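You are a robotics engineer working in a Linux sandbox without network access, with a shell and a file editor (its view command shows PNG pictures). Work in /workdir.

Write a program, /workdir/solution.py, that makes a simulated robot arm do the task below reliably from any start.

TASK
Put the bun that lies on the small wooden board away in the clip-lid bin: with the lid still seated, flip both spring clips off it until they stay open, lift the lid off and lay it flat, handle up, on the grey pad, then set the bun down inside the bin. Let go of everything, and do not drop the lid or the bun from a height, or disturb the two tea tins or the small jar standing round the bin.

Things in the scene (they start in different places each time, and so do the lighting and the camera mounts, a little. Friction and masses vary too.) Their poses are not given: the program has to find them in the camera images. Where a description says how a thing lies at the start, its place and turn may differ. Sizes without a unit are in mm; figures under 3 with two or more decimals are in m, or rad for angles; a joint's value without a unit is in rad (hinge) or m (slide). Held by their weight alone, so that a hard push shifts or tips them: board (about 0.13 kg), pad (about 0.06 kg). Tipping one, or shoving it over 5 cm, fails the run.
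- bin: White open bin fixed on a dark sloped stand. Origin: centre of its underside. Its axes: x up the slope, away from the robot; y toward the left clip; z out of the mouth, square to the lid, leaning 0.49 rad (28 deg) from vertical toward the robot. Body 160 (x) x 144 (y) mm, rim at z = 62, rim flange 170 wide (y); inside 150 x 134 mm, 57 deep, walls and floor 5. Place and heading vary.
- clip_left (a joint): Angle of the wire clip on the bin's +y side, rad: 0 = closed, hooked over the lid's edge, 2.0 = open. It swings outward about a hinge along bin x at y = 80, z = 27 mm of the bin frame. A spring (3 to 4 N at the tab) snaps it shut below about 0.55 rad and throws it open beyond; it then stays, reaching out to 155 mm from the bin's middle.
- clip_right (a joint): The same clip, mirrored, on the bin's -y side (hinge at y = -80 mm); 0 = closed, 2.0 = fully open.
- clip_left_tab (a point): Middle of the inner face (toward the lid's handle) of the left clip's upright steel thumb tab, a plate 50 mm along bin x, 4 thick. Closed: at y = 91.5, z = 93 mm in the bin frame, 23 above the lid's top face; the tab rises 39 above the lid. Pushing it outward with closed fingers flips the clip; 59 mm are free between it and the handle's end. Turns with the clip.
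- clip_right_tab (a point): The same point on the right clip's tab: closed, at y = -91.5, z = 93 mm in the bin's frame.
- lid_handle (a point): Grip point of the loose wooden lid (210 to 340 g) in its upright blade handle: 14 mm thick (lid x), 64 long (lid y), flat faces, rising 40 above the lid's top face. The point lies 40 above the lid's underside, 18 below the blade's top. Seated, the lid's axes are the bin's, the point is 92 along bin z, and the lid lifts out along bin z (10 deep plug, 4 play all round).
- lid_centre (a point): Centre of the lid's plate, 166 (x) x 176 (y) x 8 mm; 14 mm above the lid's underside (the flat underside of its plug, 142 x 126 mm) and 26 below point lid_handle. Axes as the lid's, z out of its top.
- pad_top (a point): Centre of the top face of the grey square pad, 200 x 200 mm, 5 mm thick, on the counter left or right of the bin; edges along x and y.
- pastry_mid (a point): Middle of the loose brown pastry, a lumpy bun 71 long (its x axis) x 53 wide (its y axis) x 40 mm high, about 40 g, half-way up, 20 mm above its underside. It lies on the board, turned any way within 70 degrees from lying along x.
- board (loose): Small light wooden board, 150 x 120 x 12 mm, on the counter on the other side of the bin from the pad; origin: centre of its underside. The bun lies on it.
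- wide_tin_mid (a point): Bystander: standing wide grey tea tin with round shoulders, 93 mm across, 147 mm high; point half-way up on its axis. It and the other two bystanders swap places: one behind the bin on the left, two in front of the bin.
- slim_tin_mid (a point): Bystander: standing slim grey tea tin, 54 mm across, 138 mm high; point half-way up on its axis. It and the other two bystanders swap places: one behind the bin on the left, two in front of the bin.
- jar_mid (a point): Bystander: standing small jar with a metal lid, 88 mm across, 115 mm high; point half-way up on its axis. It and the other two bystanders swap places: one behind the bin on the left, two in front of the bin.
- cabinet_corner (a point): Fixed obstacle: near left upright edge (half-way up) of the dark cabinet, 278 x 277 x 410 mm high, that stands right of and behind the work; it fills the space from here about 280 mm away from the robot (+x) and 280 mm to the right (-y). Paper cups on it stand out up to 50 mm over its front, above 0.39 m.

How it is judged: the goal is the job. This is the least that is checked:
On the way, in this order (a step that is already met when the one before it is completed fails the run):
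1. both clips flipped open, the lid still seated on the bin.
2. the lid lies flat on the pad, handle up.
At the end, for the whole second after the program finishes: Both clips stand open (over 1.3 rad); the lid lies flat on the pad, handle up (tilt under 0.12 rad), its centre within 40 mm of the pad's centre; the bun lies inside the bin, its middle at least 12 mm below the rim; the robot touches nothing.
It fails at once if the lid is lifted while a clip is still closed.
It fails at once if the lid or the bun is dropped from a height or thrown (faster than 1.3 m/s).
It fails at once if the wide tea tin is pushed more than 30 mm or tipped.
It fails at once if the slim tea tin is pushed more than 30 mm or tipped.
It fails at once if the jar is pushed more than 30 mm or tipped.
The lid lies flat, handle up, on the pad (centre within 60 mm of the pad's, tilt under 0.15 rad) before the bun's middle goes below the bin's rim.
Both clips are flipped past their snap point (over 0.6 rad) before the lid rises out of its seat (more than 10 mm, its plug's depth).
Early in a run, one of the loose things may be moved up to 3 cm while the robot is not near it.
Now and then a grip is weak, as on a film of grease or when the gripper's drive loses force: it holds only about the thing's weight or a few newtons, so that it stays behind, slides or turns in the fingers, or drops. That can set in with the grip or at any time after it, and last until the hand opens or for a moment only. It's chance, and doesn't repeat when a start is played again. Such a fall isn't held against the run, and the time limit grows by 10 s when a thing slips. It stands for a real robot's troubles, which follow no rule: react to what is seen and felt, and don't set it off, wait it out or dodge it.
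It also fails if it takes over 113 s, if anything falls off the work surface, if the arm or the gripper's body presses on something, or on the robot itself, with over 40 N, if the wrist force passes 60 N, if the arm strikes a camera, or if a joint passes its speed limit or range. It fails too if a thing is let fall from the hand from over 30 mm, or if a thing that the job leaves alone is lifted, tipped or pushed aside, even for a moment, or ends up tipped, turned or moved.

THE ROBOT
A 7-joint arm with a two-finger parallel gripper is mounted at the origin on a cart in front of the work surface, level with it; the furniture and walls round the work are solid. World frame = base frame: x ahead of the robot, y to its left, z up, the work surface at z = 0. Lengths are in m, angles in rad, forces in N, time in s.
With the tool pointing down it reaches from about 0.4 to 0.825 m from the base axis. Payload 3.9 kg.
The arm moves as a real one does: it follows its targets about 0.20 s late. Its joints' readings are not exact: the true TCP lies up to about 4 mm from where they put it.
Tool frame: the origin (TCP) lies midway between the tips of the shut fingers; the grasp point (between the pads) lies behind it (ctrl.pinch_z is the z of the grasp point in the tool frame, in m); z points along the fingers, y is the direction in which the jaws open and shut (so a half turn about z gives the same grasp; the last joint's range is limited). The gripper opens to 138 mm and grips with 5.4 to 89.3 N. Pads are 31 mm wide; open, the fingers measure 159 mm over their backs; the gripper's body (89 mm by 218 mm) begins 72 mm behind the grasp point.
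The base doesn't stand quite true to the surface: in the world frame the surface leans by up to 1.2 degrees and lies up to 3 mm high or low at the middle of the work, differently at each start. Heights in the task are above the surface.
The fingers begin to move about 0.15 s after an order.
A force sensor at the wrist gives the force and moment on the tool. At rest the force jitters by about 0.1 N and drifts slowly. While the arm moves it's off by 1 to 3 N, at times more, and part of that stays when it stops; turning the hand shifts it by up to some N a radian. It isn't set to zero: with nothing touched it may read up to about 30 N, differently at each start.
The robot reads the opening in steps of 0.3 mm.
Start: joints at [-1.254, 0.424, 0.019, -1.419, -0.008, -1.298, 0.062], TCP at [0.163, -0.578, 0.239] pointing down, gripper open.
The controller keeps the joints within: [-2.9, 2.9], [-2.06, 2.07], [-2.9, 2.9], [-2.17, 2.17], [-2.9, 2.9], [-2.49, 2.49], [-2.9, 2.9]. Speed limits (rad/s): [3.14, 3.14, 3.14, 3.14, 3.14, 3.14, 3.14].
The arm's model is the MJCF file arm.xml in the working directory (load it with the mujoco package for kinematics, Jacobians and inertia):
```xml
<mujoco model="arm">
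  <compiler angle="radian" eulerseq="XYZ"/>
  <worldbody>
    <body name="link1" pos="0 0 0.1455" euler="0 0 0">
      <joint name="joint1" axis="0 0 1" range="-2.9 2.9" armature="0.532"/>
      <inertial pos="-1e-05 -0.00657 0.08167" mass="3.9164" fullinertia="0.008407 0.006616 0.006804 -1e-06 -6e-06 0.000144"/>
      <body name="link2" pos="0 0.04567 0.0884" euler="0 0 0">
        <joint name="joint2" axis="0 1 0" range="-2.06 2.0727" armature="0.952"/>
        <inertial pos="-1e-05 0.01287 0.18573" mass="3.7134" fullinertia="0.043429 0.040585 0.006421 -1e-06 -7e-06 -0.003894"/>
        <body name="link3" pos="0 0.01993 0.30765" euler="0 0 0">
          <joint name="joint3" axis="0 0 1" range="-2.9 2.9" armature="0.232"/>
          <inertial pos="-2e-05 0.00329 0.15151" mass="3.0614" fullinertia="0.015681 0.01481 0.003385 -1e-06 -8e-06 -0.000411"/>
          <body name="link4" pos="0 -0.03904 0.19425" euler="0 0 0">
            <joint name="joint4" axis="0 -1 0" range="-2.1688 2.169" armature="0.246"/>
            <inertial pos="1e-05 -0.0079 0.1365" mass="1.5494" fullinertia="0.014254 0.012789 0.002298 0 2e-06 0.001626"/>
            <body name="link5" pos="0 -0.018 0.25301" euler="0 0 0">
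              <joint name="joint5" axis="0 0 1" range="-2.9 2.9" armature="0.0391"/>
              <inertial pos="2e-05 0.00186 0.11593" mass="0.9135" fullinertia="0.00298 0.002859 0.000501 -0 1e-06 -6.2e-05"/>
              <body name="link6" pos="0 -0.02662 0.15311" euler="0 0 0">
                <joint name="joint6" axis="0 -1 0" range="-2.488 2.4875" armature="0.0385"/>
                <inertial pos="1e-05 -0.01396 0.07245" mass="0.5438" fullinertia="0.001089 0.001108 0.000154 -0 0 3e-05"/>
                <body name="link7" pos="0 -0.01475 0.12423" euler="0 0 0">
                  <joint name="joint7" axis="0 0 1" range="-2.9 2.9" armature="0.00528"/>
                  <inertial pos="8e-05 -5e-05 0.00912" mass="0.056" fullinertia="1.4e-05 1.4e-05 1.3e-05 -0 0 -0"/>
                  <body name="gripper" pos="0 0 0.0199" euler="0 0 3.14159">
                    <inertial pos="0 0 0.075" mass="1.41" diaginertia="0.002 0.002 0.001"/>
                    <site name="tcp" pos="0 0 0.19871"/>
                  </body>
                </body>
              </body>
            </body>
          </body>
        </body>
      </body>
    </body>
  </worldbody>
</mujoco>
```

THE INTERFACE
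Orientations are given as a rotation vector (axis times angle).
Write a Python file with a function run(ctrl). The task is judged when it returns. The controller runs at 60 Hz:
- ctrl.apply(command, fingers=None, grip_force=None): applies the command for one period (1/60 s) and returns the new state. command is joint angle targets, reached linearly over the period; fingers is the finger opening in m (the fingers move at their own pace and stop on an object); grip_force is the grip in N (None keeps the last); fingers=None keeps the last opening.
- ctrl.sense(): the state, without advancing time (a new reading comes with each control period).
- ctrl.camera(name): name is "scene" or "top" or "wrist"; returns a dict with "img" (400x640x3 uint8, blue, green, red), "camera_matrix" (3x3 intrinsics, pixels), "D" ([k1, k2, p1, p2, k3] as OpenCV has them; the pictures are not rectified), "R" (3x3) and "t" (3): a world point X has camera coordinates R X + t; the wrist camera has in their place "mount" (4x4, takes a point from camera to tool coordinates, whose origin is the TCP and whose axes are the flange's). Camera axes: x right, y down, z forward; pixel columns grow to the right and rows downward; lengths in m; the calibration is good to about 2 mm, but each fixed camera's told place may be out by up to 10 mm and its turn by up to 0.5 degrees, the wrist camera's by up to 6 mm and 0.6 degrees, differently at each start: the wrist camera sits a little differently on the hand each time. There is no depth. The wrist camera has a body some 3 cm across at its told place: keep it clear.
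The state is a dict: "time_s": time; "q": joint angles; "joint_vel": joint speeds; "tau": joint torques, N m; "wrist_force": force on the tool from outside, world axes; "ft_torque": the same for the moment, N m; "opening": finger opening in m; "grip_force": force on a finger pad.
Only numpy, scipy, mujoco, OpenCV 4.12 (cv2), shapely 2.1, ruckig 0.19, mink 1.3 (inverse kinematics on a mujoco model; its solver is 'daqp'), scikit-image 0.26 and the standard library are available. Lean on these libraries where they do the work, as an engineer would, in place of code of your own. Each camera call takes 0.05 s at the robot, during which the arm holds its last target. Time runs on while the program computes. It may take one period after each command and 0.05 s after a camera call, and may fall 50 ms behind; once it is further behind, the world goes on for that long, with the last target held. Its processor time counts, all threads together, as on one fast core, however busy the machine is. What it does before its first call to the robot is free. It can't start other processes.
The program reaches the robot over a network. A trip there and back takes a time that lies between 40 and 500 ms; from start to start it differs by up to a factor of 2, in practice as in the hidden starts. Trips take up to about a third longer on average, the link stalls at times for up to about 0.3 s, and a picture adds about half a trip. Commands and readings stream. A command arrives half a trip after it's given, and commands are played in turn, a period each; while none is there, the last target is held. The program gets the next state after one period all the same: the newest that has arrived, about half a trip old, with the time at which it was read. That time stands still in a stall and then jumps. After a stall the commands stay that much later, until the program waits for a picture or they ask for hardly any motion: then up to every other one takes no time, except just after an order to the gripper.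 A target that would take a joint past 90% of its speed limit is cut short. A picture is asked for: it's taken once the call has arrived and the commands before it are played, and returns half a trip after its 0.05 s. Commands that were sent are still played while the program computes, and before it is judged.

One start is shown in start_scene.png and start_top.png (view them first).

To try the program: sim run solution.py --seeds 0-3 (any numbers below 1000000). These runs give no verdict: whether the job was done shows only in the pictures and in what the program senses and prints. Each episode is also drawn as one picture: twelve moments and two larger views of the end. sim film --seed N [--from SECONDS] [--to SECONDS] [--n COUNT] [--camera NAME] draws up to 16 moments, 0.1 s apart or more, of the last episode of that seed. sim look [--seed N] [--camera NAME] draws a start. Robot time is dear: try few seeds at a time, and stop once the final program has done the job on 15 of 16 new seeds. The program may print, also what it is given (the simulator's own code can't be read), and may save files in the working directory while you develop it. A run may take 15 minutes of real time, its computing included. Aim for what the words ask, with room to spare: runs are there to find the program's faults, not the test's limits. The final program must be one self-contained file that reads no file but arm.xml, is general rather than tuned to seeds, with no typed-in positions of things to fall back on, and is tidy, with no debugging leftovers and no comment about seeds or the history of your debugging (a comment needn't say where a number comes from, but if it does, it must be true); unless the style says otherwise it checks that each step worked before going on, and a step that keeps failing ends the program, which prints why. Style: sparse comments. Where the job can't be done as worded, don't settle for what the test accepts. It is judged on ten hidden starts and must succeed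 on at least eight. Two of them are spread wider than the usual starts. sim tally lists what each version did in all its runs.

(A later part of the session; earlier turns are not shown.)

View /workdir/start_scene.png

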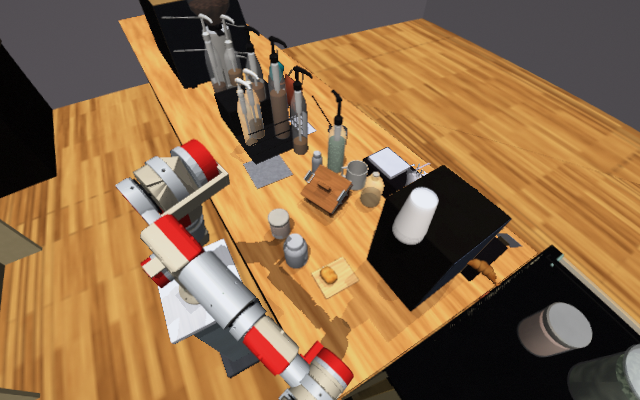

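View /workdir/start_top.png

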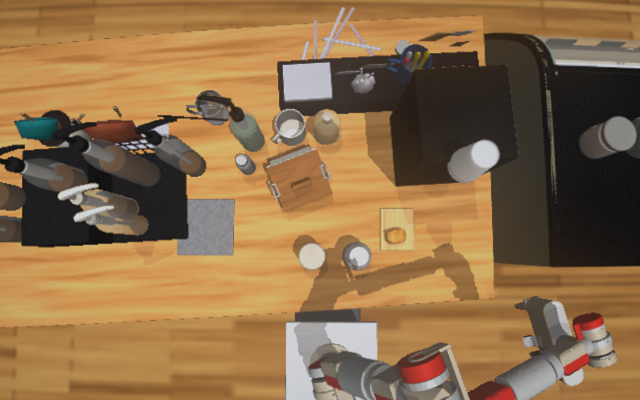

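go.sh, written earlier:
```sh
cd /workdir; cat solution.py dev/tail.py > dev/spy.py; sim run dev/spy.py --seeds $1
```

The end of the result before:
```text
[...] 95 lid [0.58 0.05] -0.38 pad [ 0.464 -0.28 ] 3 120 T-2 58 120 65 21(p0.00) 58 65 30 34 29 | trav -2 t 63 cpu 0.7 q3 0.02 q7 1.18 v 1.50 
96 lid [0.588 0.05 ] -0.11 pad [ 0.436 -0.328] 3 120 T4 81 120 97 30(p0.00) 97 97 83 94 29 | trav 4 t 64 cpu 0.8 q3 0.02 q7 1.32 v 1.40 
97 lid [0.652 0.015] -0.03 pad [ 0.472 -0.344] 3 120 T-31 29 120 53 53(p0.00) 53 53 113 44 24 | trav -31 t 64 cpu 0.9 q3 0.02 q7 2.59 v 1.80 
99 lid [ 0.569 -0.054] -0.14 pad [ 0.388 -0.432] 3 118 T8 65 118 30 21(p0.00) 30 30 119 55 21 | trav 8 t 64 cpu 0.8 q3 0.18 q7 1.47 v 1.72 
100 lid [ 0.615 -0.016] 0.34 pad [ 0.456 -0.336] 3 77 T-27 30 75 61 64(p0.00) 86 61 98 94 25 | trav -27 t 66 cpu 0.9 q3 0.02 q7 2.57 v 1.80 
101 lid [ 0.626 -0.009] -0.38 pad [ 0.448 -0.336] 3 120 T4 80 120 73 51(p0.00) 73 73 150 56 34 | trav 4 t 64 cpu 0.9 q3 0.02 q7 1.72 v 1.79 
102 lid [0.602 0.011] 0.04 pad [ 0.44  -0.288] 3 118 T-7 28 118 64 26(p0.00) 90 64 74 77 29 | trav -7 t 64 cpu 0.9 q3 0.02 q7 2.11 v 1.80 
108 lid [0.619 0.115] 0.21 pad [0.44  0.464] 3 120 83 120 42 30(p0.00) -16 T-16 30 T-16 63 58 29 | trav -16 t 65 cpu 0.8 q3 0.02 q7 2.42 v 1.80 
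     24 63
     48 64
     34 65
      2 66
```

```bash
cd /workdir && wc -l solution.py && sed -n 1,480p solution.py
```

```bash
cd /workdir && sed -n 480,1000p solution.py
```

```bash
cd /workdir && cat dev/mock.py dev/go.sh dev/tail.py dev/ed.py dev/pk.py; ls; sim tally
```

```text
1099 solution.py
"""Flip the bin's clips, lay its lid on the pad and set the bun down inside."""
import os
from functools import cached_property
from itertools import product

import cv2
import mink
import mujoco
import numpy as np
from numpy.linalg import inv, norm
from scipy import ndimage
from scipy.optimize import least_squares
from scipy.spatial.transform import Rotation
from skimage.feature import peak_local_max

cv2.setNumThreads(1)

RATE = 60
ATTEMPTS = 4

# Plates as (x, y, z, edge radius); a plate's frame is at its centre.
LID = (0.166, 0.176, 0.008, 0.0025)
PAD = (0.200, 0.200, 0.005, 0.001)
BOARD = (0.150, 0.120, 0.012, 0.006)
SLOPE = 0.49
LID_SEAT = 0.066
LID_UNDERSIDE = 0.014
SEATED_HEIGHT = 0.111
HANDLE_THICKNESS = 0.014
HANDLE_GRIP = 0.026
BIN_INSIDE = (0.150, 0.134)
BIN_FLOOR = 0.005
BUN = (0.071, 0.053, 0.040)
SLIM_TIN, WIDE_TIN, JAR = (0.027, 0.138), (0.0465, 0.147), (0.0465, 0.115)  # radius, height

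OPEN = 0.138
FINGER = 0.0105
LID_FORCE, BUN_FORCE = 25.0, 12.0
HANDLE_OPENING = 0.036
HOVER = 0.20
ROOM = 0.025
FAST, MEDIUM, SLOW, CREEP = 0.40, 0.16, 0.06, 0.0035
JOINT_SPEED = np.array([1.1, 0.9, 1.1, 1.1, 1.4, 1.4, 1.8])
# Ways round obstacles: at which shares of a swing to draw the hand in and raise it, and by how much.
DETOURS = [((), 0, 0), ((0.5,), 0, 0.04), ((0.5,), 0.06, 0.02), ((0.3, 0.7), 0.07, 0.01), ((0,), 0.14, 0.01),
           ((0.15, 0.85), 0.13, 0.01), ((0, 1), 0.07, 0.01), ((0, 0.5, 1), 0.16, 0.02)]

# The area that is mapped, and the near and right bounds of the counter within it.
AREA_X, AREA_Y, CELL = (0.212, 0.96), (-0.72, 0.70), 0.004
COUNTER_NEAR, COUNTER_RIGHT = 0.228, -0.54


class Failed(Exception):
    """A step cannot be done."""


class Retry(Exception):
    """An attempt went wrong and may be repeated."""


# ---------------------------------------------------------------- geometry

def pose(p=(0, 0, 0), r=(0, 0, 0)):
    T = np.eye(4)
    T[:3, :3] = cv2.Rodrigues(np.array(r, float))[0]
    T[:3, 3] = p
    return T


def shift(x=0.0, y=0.0, z=0.0):
    T = np.eye(4)
    T[:3, 3] = x, y, z
    return T


def turn(axis, angle):
    return pose(r=np.eye(3)["xyz".index(axis)] * angle)


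DOWN = turn("x", np.pi)


def nudge(T, x):
    return T @ pose(x[:3], x[3:6])


def apply(T, points):
    return np.asarray(points) @ T[:3, :3].T + T[:3, 3]


def heading(T):
    return np.arctan2(T[1, 0], T[0, 0])


def tilt(T):
    return np.arccos(np.clip(T[2, 2], -1, 1))


def wrap(angle, period=2 * np.pi):
    return (angle + period / 2) % period - period / 2


def raised(T, height):
    return shift(z=max(height - T[2, 3], 0.0)) @ T


def between(A, B, step=0.02):
    """Poses along the straight move from A (left out) to B."""
    r = Rotation.from_matrix(A[:3, :3].T @ B[:3, :3]).as_rotvec()
    d = B[:3, 3] - A[:3, 3]
    n = int(max(norm(d), 0.2 * norm(r)) / step) + 1
    return [shift(*(d * s)) @ A @ pose(r=r * s) for s in np.arange(1, n + 1) / n]


def lattice(xs, ys, zs):
    return np.array(list(product(xs, ys, zs)), float)


def box_distance(points, centre, half):
    d = np.abs(points - centre) - half
    return norm(np.maximum(d, 0), axis=-1) + np.minimum(d.max(-1), 0)


_ring = [(np.cos(a), np.sin(a)) for a in np.arange(8) * np.pi / 4]
HAND = np.vstack([
    lattice([-0.0445, 0, 0.0445], np.linspace(-0.07, 0.07, 6), [-0.0835, -0.14]),
    lattice([-0.0445, 0, 0.0445], [-0.109, -0.09, 0.09, 0.109], [-0.0915, -0.14]),
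    lattice([0.088], [-0.012, 0.028], [-0.16, -0.2]),
    [(0.06 * c, 0.06 * s, z) for c, s in _ring for z in (-0.25, -0.36)]])
LID_HULL = np.vstack([
    lattice([-0.083, 0.083], np.linspace(-0.088, 0.088, 7), [-0.004]),
    lattice(np.linspace(-0.055, 0.055, 5), [-0.088, 0.088], [-0.004]),
    lattice([-0.07, 0, 0.07], [-0.06, 0, 0.06], [-LID_UNDERSIDE])])
BUN_HULL = lattice([-0.033, 0.033], [-0.024, 0.024], [-0.02])


def finger_hull(opening):
    back = opening / 2 + FINGER
    return lattice([-0.0155, 0.0155], [-back, back], [0, -0.04])


def tips_above(T, opening, level):
    """The tool pose T, raised if a fingertip would be below a level."""
    return shift(z=max(level - apply(T, finger_hull(opening))[:, 2].min(), 0.0)) @ T


# ---------------------------------------------------------------- vision

def ramp(x, width):
    return np.clip(0.5 + x / width, 0, 1).astype(np.float32)


def sample(image, px):
    px = np.asarray(px, np.float32)
    return cv2.remap(image, px[..., 0], px[..., 1], cv2.INTER_LINEAR)


def grid(xs, ys, z=0.0):
    x, y = np.meshgrid(xs, ys, indexing="ij")
    return np.stack([x, y, np.full_like(x, z)], -1)


def square(half, n):
    return grid(np.linspace(-half, half, n), np.linspace(-half, half, n))


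def box_mean(image, size_x, size_y):
    return cv2.blur(image, (round(size_y / CELL), round(size_x / CELL)))


class View:
    """A picture, the pose of its camera, and colour measures that shadows hardly change."""

    def __init__(self, shot, at, counter=None):
        self.K, self.D = np.array(shot["camera_matrix"], float), np.array(shot["D"], float)
        self.at, self.last_row = at, 396
        self.img = cv2.GaussianBlur(shot["img"].astype(np.float32), (0, 0), 0.7)
        b, g, r = cv2.split(self.img)
        self.hue = (g - b) / np.maximum(r - b, 8)
        self.warmth = np.log((g + 3) / (b + 3))
        self.light = g
        self.counter = counter

    def read_counter(self, left_out=None):
        """Take the counter's colour from this picture, apart from what covers the given world points."""
        b, g, r = cv2.split(self.img)
        wood = ((r - b > 0.4 * r) & (g > 60)).astype(np.uint8)
        if left_out is not None:
            cv2.fillConvexPoly(wood, cv2.convexHull(self.pixels(left_out).astype(np.int32)), 0)
        wood = wood[::4, ::4] > 0
        self.counter = {k: np.median(getattr(self, k)[::4, ::4][wood]) for k in ("hue", "warmth", "light")}
        return self

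    def pixels(self, points, at=None):
        c = apply(inv(self.at if at is None else at), points)
        px = cv2.projectPoints(c.reshape(-1, 3), np.zeros(3), np.zeros(3), self.K, self.D)[0]
        return px.reshape(*c.shape[:-1], 2)

    def shows(self, px):
        return (px > 3).all(-1) & (px < (636, self.last_row)).all(-1)

    def on_level(self, point, z):
        """Where the line of sight through a point meets the height z."""
        eye = self.at[:3, 3]
        return eye + (point - eye) * (z - eye[2]) / (point[2] - eye[2])

    @cached_property
    def lit(self):
        return ramp(self.light / self.counter["light"] - 0.33, 0.1)

    @cached_property
    def warm(self):
        return self.warmth / self.counter["warmth"]

    @cached_property
    def grey(self):
        return ramp(0.45 - self.warm, 0.3) * self.lit

    @cached_property
    def pale(self):
        return ramp(0.8 - self.warm, 0.25) * ramp(self.warm - 0.3, 0.15) * self.lit

    @cached_property
    def golden(self):
        return self.warm * self.lit * ramp(self.hue - self.counter["hue"] + 0.14, 0.04)

    @cached_property
    def redness(self):
        """Nought on the counter, whose dark grain is both redder and warmer; above nought on the lid."""
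        return self.counter["hue"] - self.hue + 0.15 * (1 - self.warm) + 0.04 * np.log((self.light + 3) / self.counter["light"])

    def lid_redness(self, T):
        return max(np.median(sample(self.redness, self.pixels(apply(T, square(0.05, 15))))), 0.05)

    def lid_like(self, level):
        like = ramp(self.redness - 0.55 * level, 0.9 * level) * ramp(level + 0.1 - self.redness, 0.05)
        return cv2.morphologyEx(like * ramp(self.warm - 0.55, 0.2), cv2.MORPH_OPEN, np.ones((5, 5)))


def edge(a, b, inward, n):
    """Samples of an edge, each with one neighbour along the edge and one inside the thing."""
    points = np.linspace(a, b, n)
    return np.stack([points, points + 0.01 * np.subtract(b, a), points + 0.001 * np.array(inward)], 1)


def plate_outline(plate, eye):
    """Silhouette of a plate with rounded edges, seen from a point in its own frame."""
    *size, radius = plate
    edges = []
    for axis, side in product((0, 1), (-1, 1)):
        out, along, up = np.eye(3)[axis] * side, np.eye(3)[1 - axis], np.eye(3)[2]
        level = -1 if eye @ out > size[axis] / 2 else 1
        mid = out * (size[axis] / 2 - radius) + up * level * (size[2] / 2 - radius)
        normal = np.cross(along, eye - mid)
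        mid = mid + radius * normal / norm(normal) * np.sign(normal @ out)
        half = along * size[1 - axis] * 0.45
        edges.append(edge(mid - half, mid + half, -out, 22))
    return np.concatenate(edges)


def finger_outline(opening):
    """Outline of the dark finger pads as the wrist camera sees them, in the tool frame."""
    w, length, edges = 0.01415, 0.0489, []
    for side, recess in ((-1, 0.0), (1, 0.0005)):
        face, back = side * (opening / 2 + recess), side * (opening / 2 + 0.0027)
        edges += [edge((w, back, 0.003 - length), (w, back, -0.003), (-1, 0, 0), 12),
                  edge((w - 0.002, back, -length), (0.003, back, -length), (0, 0, 1), 10),
                  edge((w - 0.003, face, 0), (0.003 - w, face, 0), (0, 0, -1), 12),
                  edge((-w, face, -0.002), (-w, face, -0.014), (1, 0, 0), 8)]
    return np.concatenate(edges)


def find_edges(view, likeness, px, reach):
    """Search across each projected edge sample for the place where the likeness ends or the colour jumps."""
    p, along = px[:, 0], px[:, 1] - px[:, 0]
    along = along / norm(along, axis=1, keepdims=True)
    normal = along[:, ::-1] * (1, -1)
    normal *= -np.sign(((px[:, 2] - p) * normal).sum(1))[:, None]
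    s = np.arange(-reach - 4, reach + 4.1, 0.5)
    lines = [p[:, None] + s[:, None] * normal[:, None] + k * along[:, None] for k in (-1.5, 0, 1.5)]
    profile = sum(sample(likeness, line) for line in lines) / 3
    drop = cv2.filter2D(profile, -1, np.r_[np.ones(6), 0, -np.ones(6)][None] / 6)
    slope = norm(np.gradient(sum(sample(view.img, line) for line in lines), axis=1), axis=-1)
    inside = cv2.filter2D(profile, -1, np.r_[np.ones(8), np.zeros(9)][None] / 8)
    score = (drop + 0.4 * np.minimum(slope / 16, 1) * np.minimum(2 * inside, 1)) * (abs(s) <= reach)
    best = (score * (1 - 0.3 * (s / reach) ** 2)).argmax(1)
    weight = slope ** 4 * (abs(s - s[best, None]) <= 1.6) + 1e-9
    hit = p + normal * (weight @ s / weight.sum(1))[:, None]
    return hit, normal, (score[np.arange(len(p)), best] > 0.25) & view.shows(hit)


def align(outlines, spread, reaches, start=0.0):
    """Fit a correction x to (view, likeness, x -> pixels) outlines; also the share that matches."""
    spread = np.array(spread)
    x = start / spread

    def misses(x):
        return np.concatenate([((project(x * spread)[ok, 0] - hit[ok]) * normal[ok]).sum(1)
                               for (_, _, project), (hit, normal, ok) in zip(outlines, found)])

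    def robust(x):
        r, scale = misses(x), max(reach / 5, 0.5)
        return np.r_[np.sign(r) * scale * np.sqrt(np.log1p((r / scale) ** 2)), x]

    for reach in reaches:
        found = [find_edges(view, like, project(x * spread), reach) for view, like, project in outlines]
        x = least_squares(robust, x, method="lm", max_nfev=50, ftol=1e-3, xtol=1e-3).x
    shown = sum(view.shows(project(x * spread)[:, 0]).sum() for view, _, project in outlines)
    return x * spread, (abs(misses(x)) < 1.0).sum() / max(shown, 35)


def fit_plate(plate, sights, T, spread, reach=30):
    """Pose of a plate near T from (view, likeness) pairs, and the share of its outline that matches."""
    def outline(view, like, near):
        points = plate_outline(plate, (inv(near) @ view.at)[:3, 3])
        return view, like, lambda x: view.pixels(apply(nudge(T, x), points))

    x, _ = align([outline(*s, T) for s in sights], spread, (reach, reach / 2))
    x, match = align([outline(*s, nudge(T, x)) for s in sights], spread, (8, 4, 3), x)
    return nudge(T, x), match


def fit_mount(shot, opening):
    """The wrist camera's true pose on the hand, from where it sees the finger pads."""
    view = View(shot, np.array(shot["mount"]))
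    points = finger_outline(opening)
    outline = view, 2 * np.log(120 / (view.light + 60)), lambda x: view.pixels(points, nudge(view.at, x))
    fits = []
    for start in [np.zeros(3), *lattice(*[(-0.004, 0.004)] * 3)]:
        fits.append(align([outline], [0.0035] * 3 + [0.006] * 3, (12, 6, 3), np.r_[start, 0, 0, 0]))
        if fits[-1][1] > 0.93:
            break
    x, match = max(fits, key=lambda f: f[1])
    return nudge(view.at, x), match


def spot_bun(view, guess, reach=0.1):
    """Pose of the bun on the level of the guess, or None."""
    points = guess + square(reach, 101)
    px, cell = view.pixels(points), reach / 50
    golden = sample(view.golden, px) * view.shows(px)
    smooth = ndimage.gaussian_filter(np.maximum(golden, 0.8), 0.013 / cell)
    peak = np.unravel_index(smooth.argmax(), smooth.shape)
    away = norm(points - points[peak], axis=-1)
    inner = np.median(golden[away < 0.022])
    outer = max(np.percentile(golden[(away > 0.048) & (away < 0.062)], 75), 0.95)
    if inner < outer + 0.12:
        return None
    mask = ndimage.gaussian_filter(golden, 0.001 / cell) > outer + 0.4 * (inner - outer)
    mask = ndimage.binary_fill_holes(mask | (away < 0.012)) & (away < 0.062)
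    labels, _ = ndimage.label(ndimage.binary_opening(mask, iterations=round(0.007 / cell)))
    m = cv2.moments(cv2.convexHull((1000 * points[labels == labels[peak], :2]).astype(np.float32)))
    if not 0.4 < m["m00"] / (1e6 * BUN[0] * BUN[1]) < 1.4:
        return None
    angle = 0.5 * np.arctan2(2 * m["mu11"], m["mu20"] - m["mu02"])
    return pose((m["m10"] / m["m00"] / 1000, m["m01"] / m["m00"] / 1000, guess[2]), (0, 0, angle))


class Plan:
    """A picture laid out on level planes over the counter."""
    points = grid(np.arange(*AREA_X, CELL), np.arange(*AREA_Y, CELL))
    off_cart, past_counter = points[..., 0] > COUNTER_NEAR, points[..., 1] < COUNTER_RIGHT

    def __init__(self, view):
        self.view = view

    def level(self, image, z):
        coarse = self.view.pixels(grid(*[np.arange(a, b + 0.03, 5 * CELL) for a, b in (AREA_X, AREA_Y)], z))
        rows, cols = np.indices(self.points.shape[:2]) / 5
        return sample(image, sample(coarse.astype(np.float32), np.stack([cols, rows], -1)))

    def peak(self, score, z):
        on_counter = (self.points[..., 0] > COUNTER_NEAR + 0.04) & ~self.past_counter
        i = np.unravel_index(np.where(on_counter, score, -1).argmax(), score.shape)
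        return self.points[i] + (0, 0, z), score[i]

    def seated_lid(self):
        """Rough pose of the lid, from the two steel clips and the bin's white back wall round it."""
        grey = self.level(np.clip(0.8 - self.view.warm, 0, 0.7) * self.view.lit, SEATED_HEIGHT)
        thin = cv2.GaussianBlur(cv2.morphologyEx(grey, cv2.MORPH_TOPHAT, np.ones((9, 9))), (0, 0), 1.5)
        wood = box_mean(ramp(0.15 - grey, 0.1), 0.108, 0.108)
        parts = [[(0.092, y) for y in (-0.05, 0, 0.05)],
                 *[[(x, side * 0.09) for x in (-0.016, 0.008)] for side in (1, -1)]]
        finds = []
        for yaw in np.arange(-0.75, 0.76, 0.05):
            score = wood ** 4
            for part in parts:
                cells = np.round(part @ turn("z", yaw)[:2, :2].T / CELL).astype(int)
                score = score * np.mean([np.roll(thin, -c, (0, 1)) for c in cells], 0)
            finds.append((*self.peak(score, SEATED_HEIGHT), yaw))
        centre, score, yaw = max(finds, key=lambda f: f[1])
        if score < 0.003:
            raise Failed("the closed bin is not to be seen")
        return pose(centre, (0, 0, yaw)) @ turn("y", -SLOPE)

    def loose_lid(self, redness, z):
        """Rough pose of the lid lying anywhere, or None; its heading may be a quarter turn out."""
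        like = self.level(self.view.lid_like(redness) * self.view.lit, z)
        finds = []
        for yaw in np.arange(-0.75, 0.76, 0.1):
            extent = abs(apply(turn("z", -yaw), square(31 * CELL, 63))).max(-1)
            inside, rim = extent < 0.08, (extent > 0.09) & (extent < 0.105)
            finds.append((*self.peak(cv2.filter2D(like, -1, inside / inside.sum() - 0.5 * rim / rim.sum()), z), yaw))
        centre, score, yaw = max(finds, key=lambda f: f[1])
        return pose(centre, (0, 0, yaw)) if score > 0.25 else None

    def pad(self):
        grey = self.level(self.view.grey, 0.0)
        centre, score = self.peak(2 * box_mean(grey, 0.196, 0.196) - box_mean(grey, 0.236, 0.236), PAD[2] / 2)
        if score < 0.7:
            raise Failed("the pad is not to be seen")
        return shift(*centre)

    def bun(self, z):
        golden = self.level(self.view.golden, z)
        core, round_it = box_mean(golden, 0.036, 0.036), box_mean(golden, 0.116, 0.116)
        centre, score = self.peak(np.minimum(core - 1, core - round_it), z)
        if score < 0.1:
            raise Failed("the bun is not to be seen")
        return centre

    def standing(self):
        """Cells where something that is not wood hides the counter both low down and higher up."""
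        dim = (self.view.light < 0.45 * self.view.counter["light"]) & (self.view.warm < 0.85)
        dark = ndimage.binary_propagation(self.view.lit < 0.5, mask=dim)
        other = np.maximum(ramp(0.5 - self.view.warm, 0.2), dark)
        hidden = np.minimum(self.level(other, 0.0), self.level(other, 0.09)) > 0.5
        return (hidden | self.past_counter & (self.level(self.view.warm, 0.0) < 0.7)) & self.off_cart


class Obstacles:
    """The bin, the tins round it (as cylinders) and a map of the taller things further out."""

    def __init__(self, plan, bin_pose, pad):
        self.bin = bin_pose
        self.floor = apply(bin_pose, (0, 0, LID_SEAT))[2] - SEATED_HEIGHT
        standing = self._standing(plan, pad)
        self.tins = sorted((t for t in self._discs(standing) if abs(t[1] - bin_pose[1, 3]) < 0.4),
                           key=lambda t: t[0] + 0.3 * abs(t[1] - bin_pose[1, 3]))[:3]
        wide = [t for t in self.tins if t[2] == WIDE_TIN[0]]
        if len(wide) == 2:
            # The jar's lid is a warmer white than the tin's.
            tops = [plan.view.pixels(square(0.018, 5) + (*t[:2], 0.13)) for t in wide]
            warm = [np.median(sample(plan.view.warm, px)) for px in tops]
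            if np.ptp(warm) > 0.05:
                wide[np.argmax(warm)][2:] = JAR
        for *centre, radius, _ in self.tins:
            standing &= norm(Plan.points[..., :2] - centre, axis=-1) > radius + 0.015
        tall = ndimage.binary_opening(standing, iterations=3)
        self.tall = CELL * (ndimage.distance_transform_edt(~tall) - ndimage.distance_transform_edt(tall))

    def _standing(self, plan, pad):
        on_pad = (abs(apply(inv(pad), Plan.points)[..., :2]) < PAD[0] / 2 + 0.006).all(-1)
        on_pad &= plan.level(plan.view.lit, 0.0) > 0.5
        local = apply(inv(self.bin), Plan.points + (0, 0, 0.07))
        on_bin = (abs(local[..., :2]) < (0.1, 0.1)).all(-1)
        return ndimage.binary_fill_holes(plan.standing() & ~on_pad & ~on_bin)

    @staticmethod
    def _discs(standing, alone=False):
        """(x, y, radius, height) of the round footprints; if alone, only of those that touch nothing."""
        depth = ndimage.distance_transform_edt(standing) * CELL
        labels, _ = ndimage.label(depth > 0.014)
        discs = []
        for i in map(tuple, peak_local_max(depth, min_distance=12, threshold_abs=0.019, exclude_border=False)):
            blob, away = labels == labels[i], norm(Plan.points - Plan.points[i], axis=-1)
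            if depth[blob].max() < 0.06 and not (alone and away[blob].max() > depth[i]):
                core = (depth > depth[i] - CELL) & (away < 0.02)
                discs.append(np.r_[Plan.points[core, :2].mean(0), WIDE_TIN if depth[i] > 0.034 else SLIM_TIN])
        return discs

    def update(self, plan, pad):
        """Follow the tins that show in a newer picture."""
        for disc in self._discs(self._standing(plan, pad), alone=True):
            for tin in self.tins:
                if norm(disc[:2] - tin[:2]) < 0.04 and disc[2] == tin[2]:
                    tin[:2] = disc[:2]

    def clearance(self, poses, held, at_bin=False):
        """Least gap over the tool poses, for the hand and the points it holds out (which may go into the bin)."""
```

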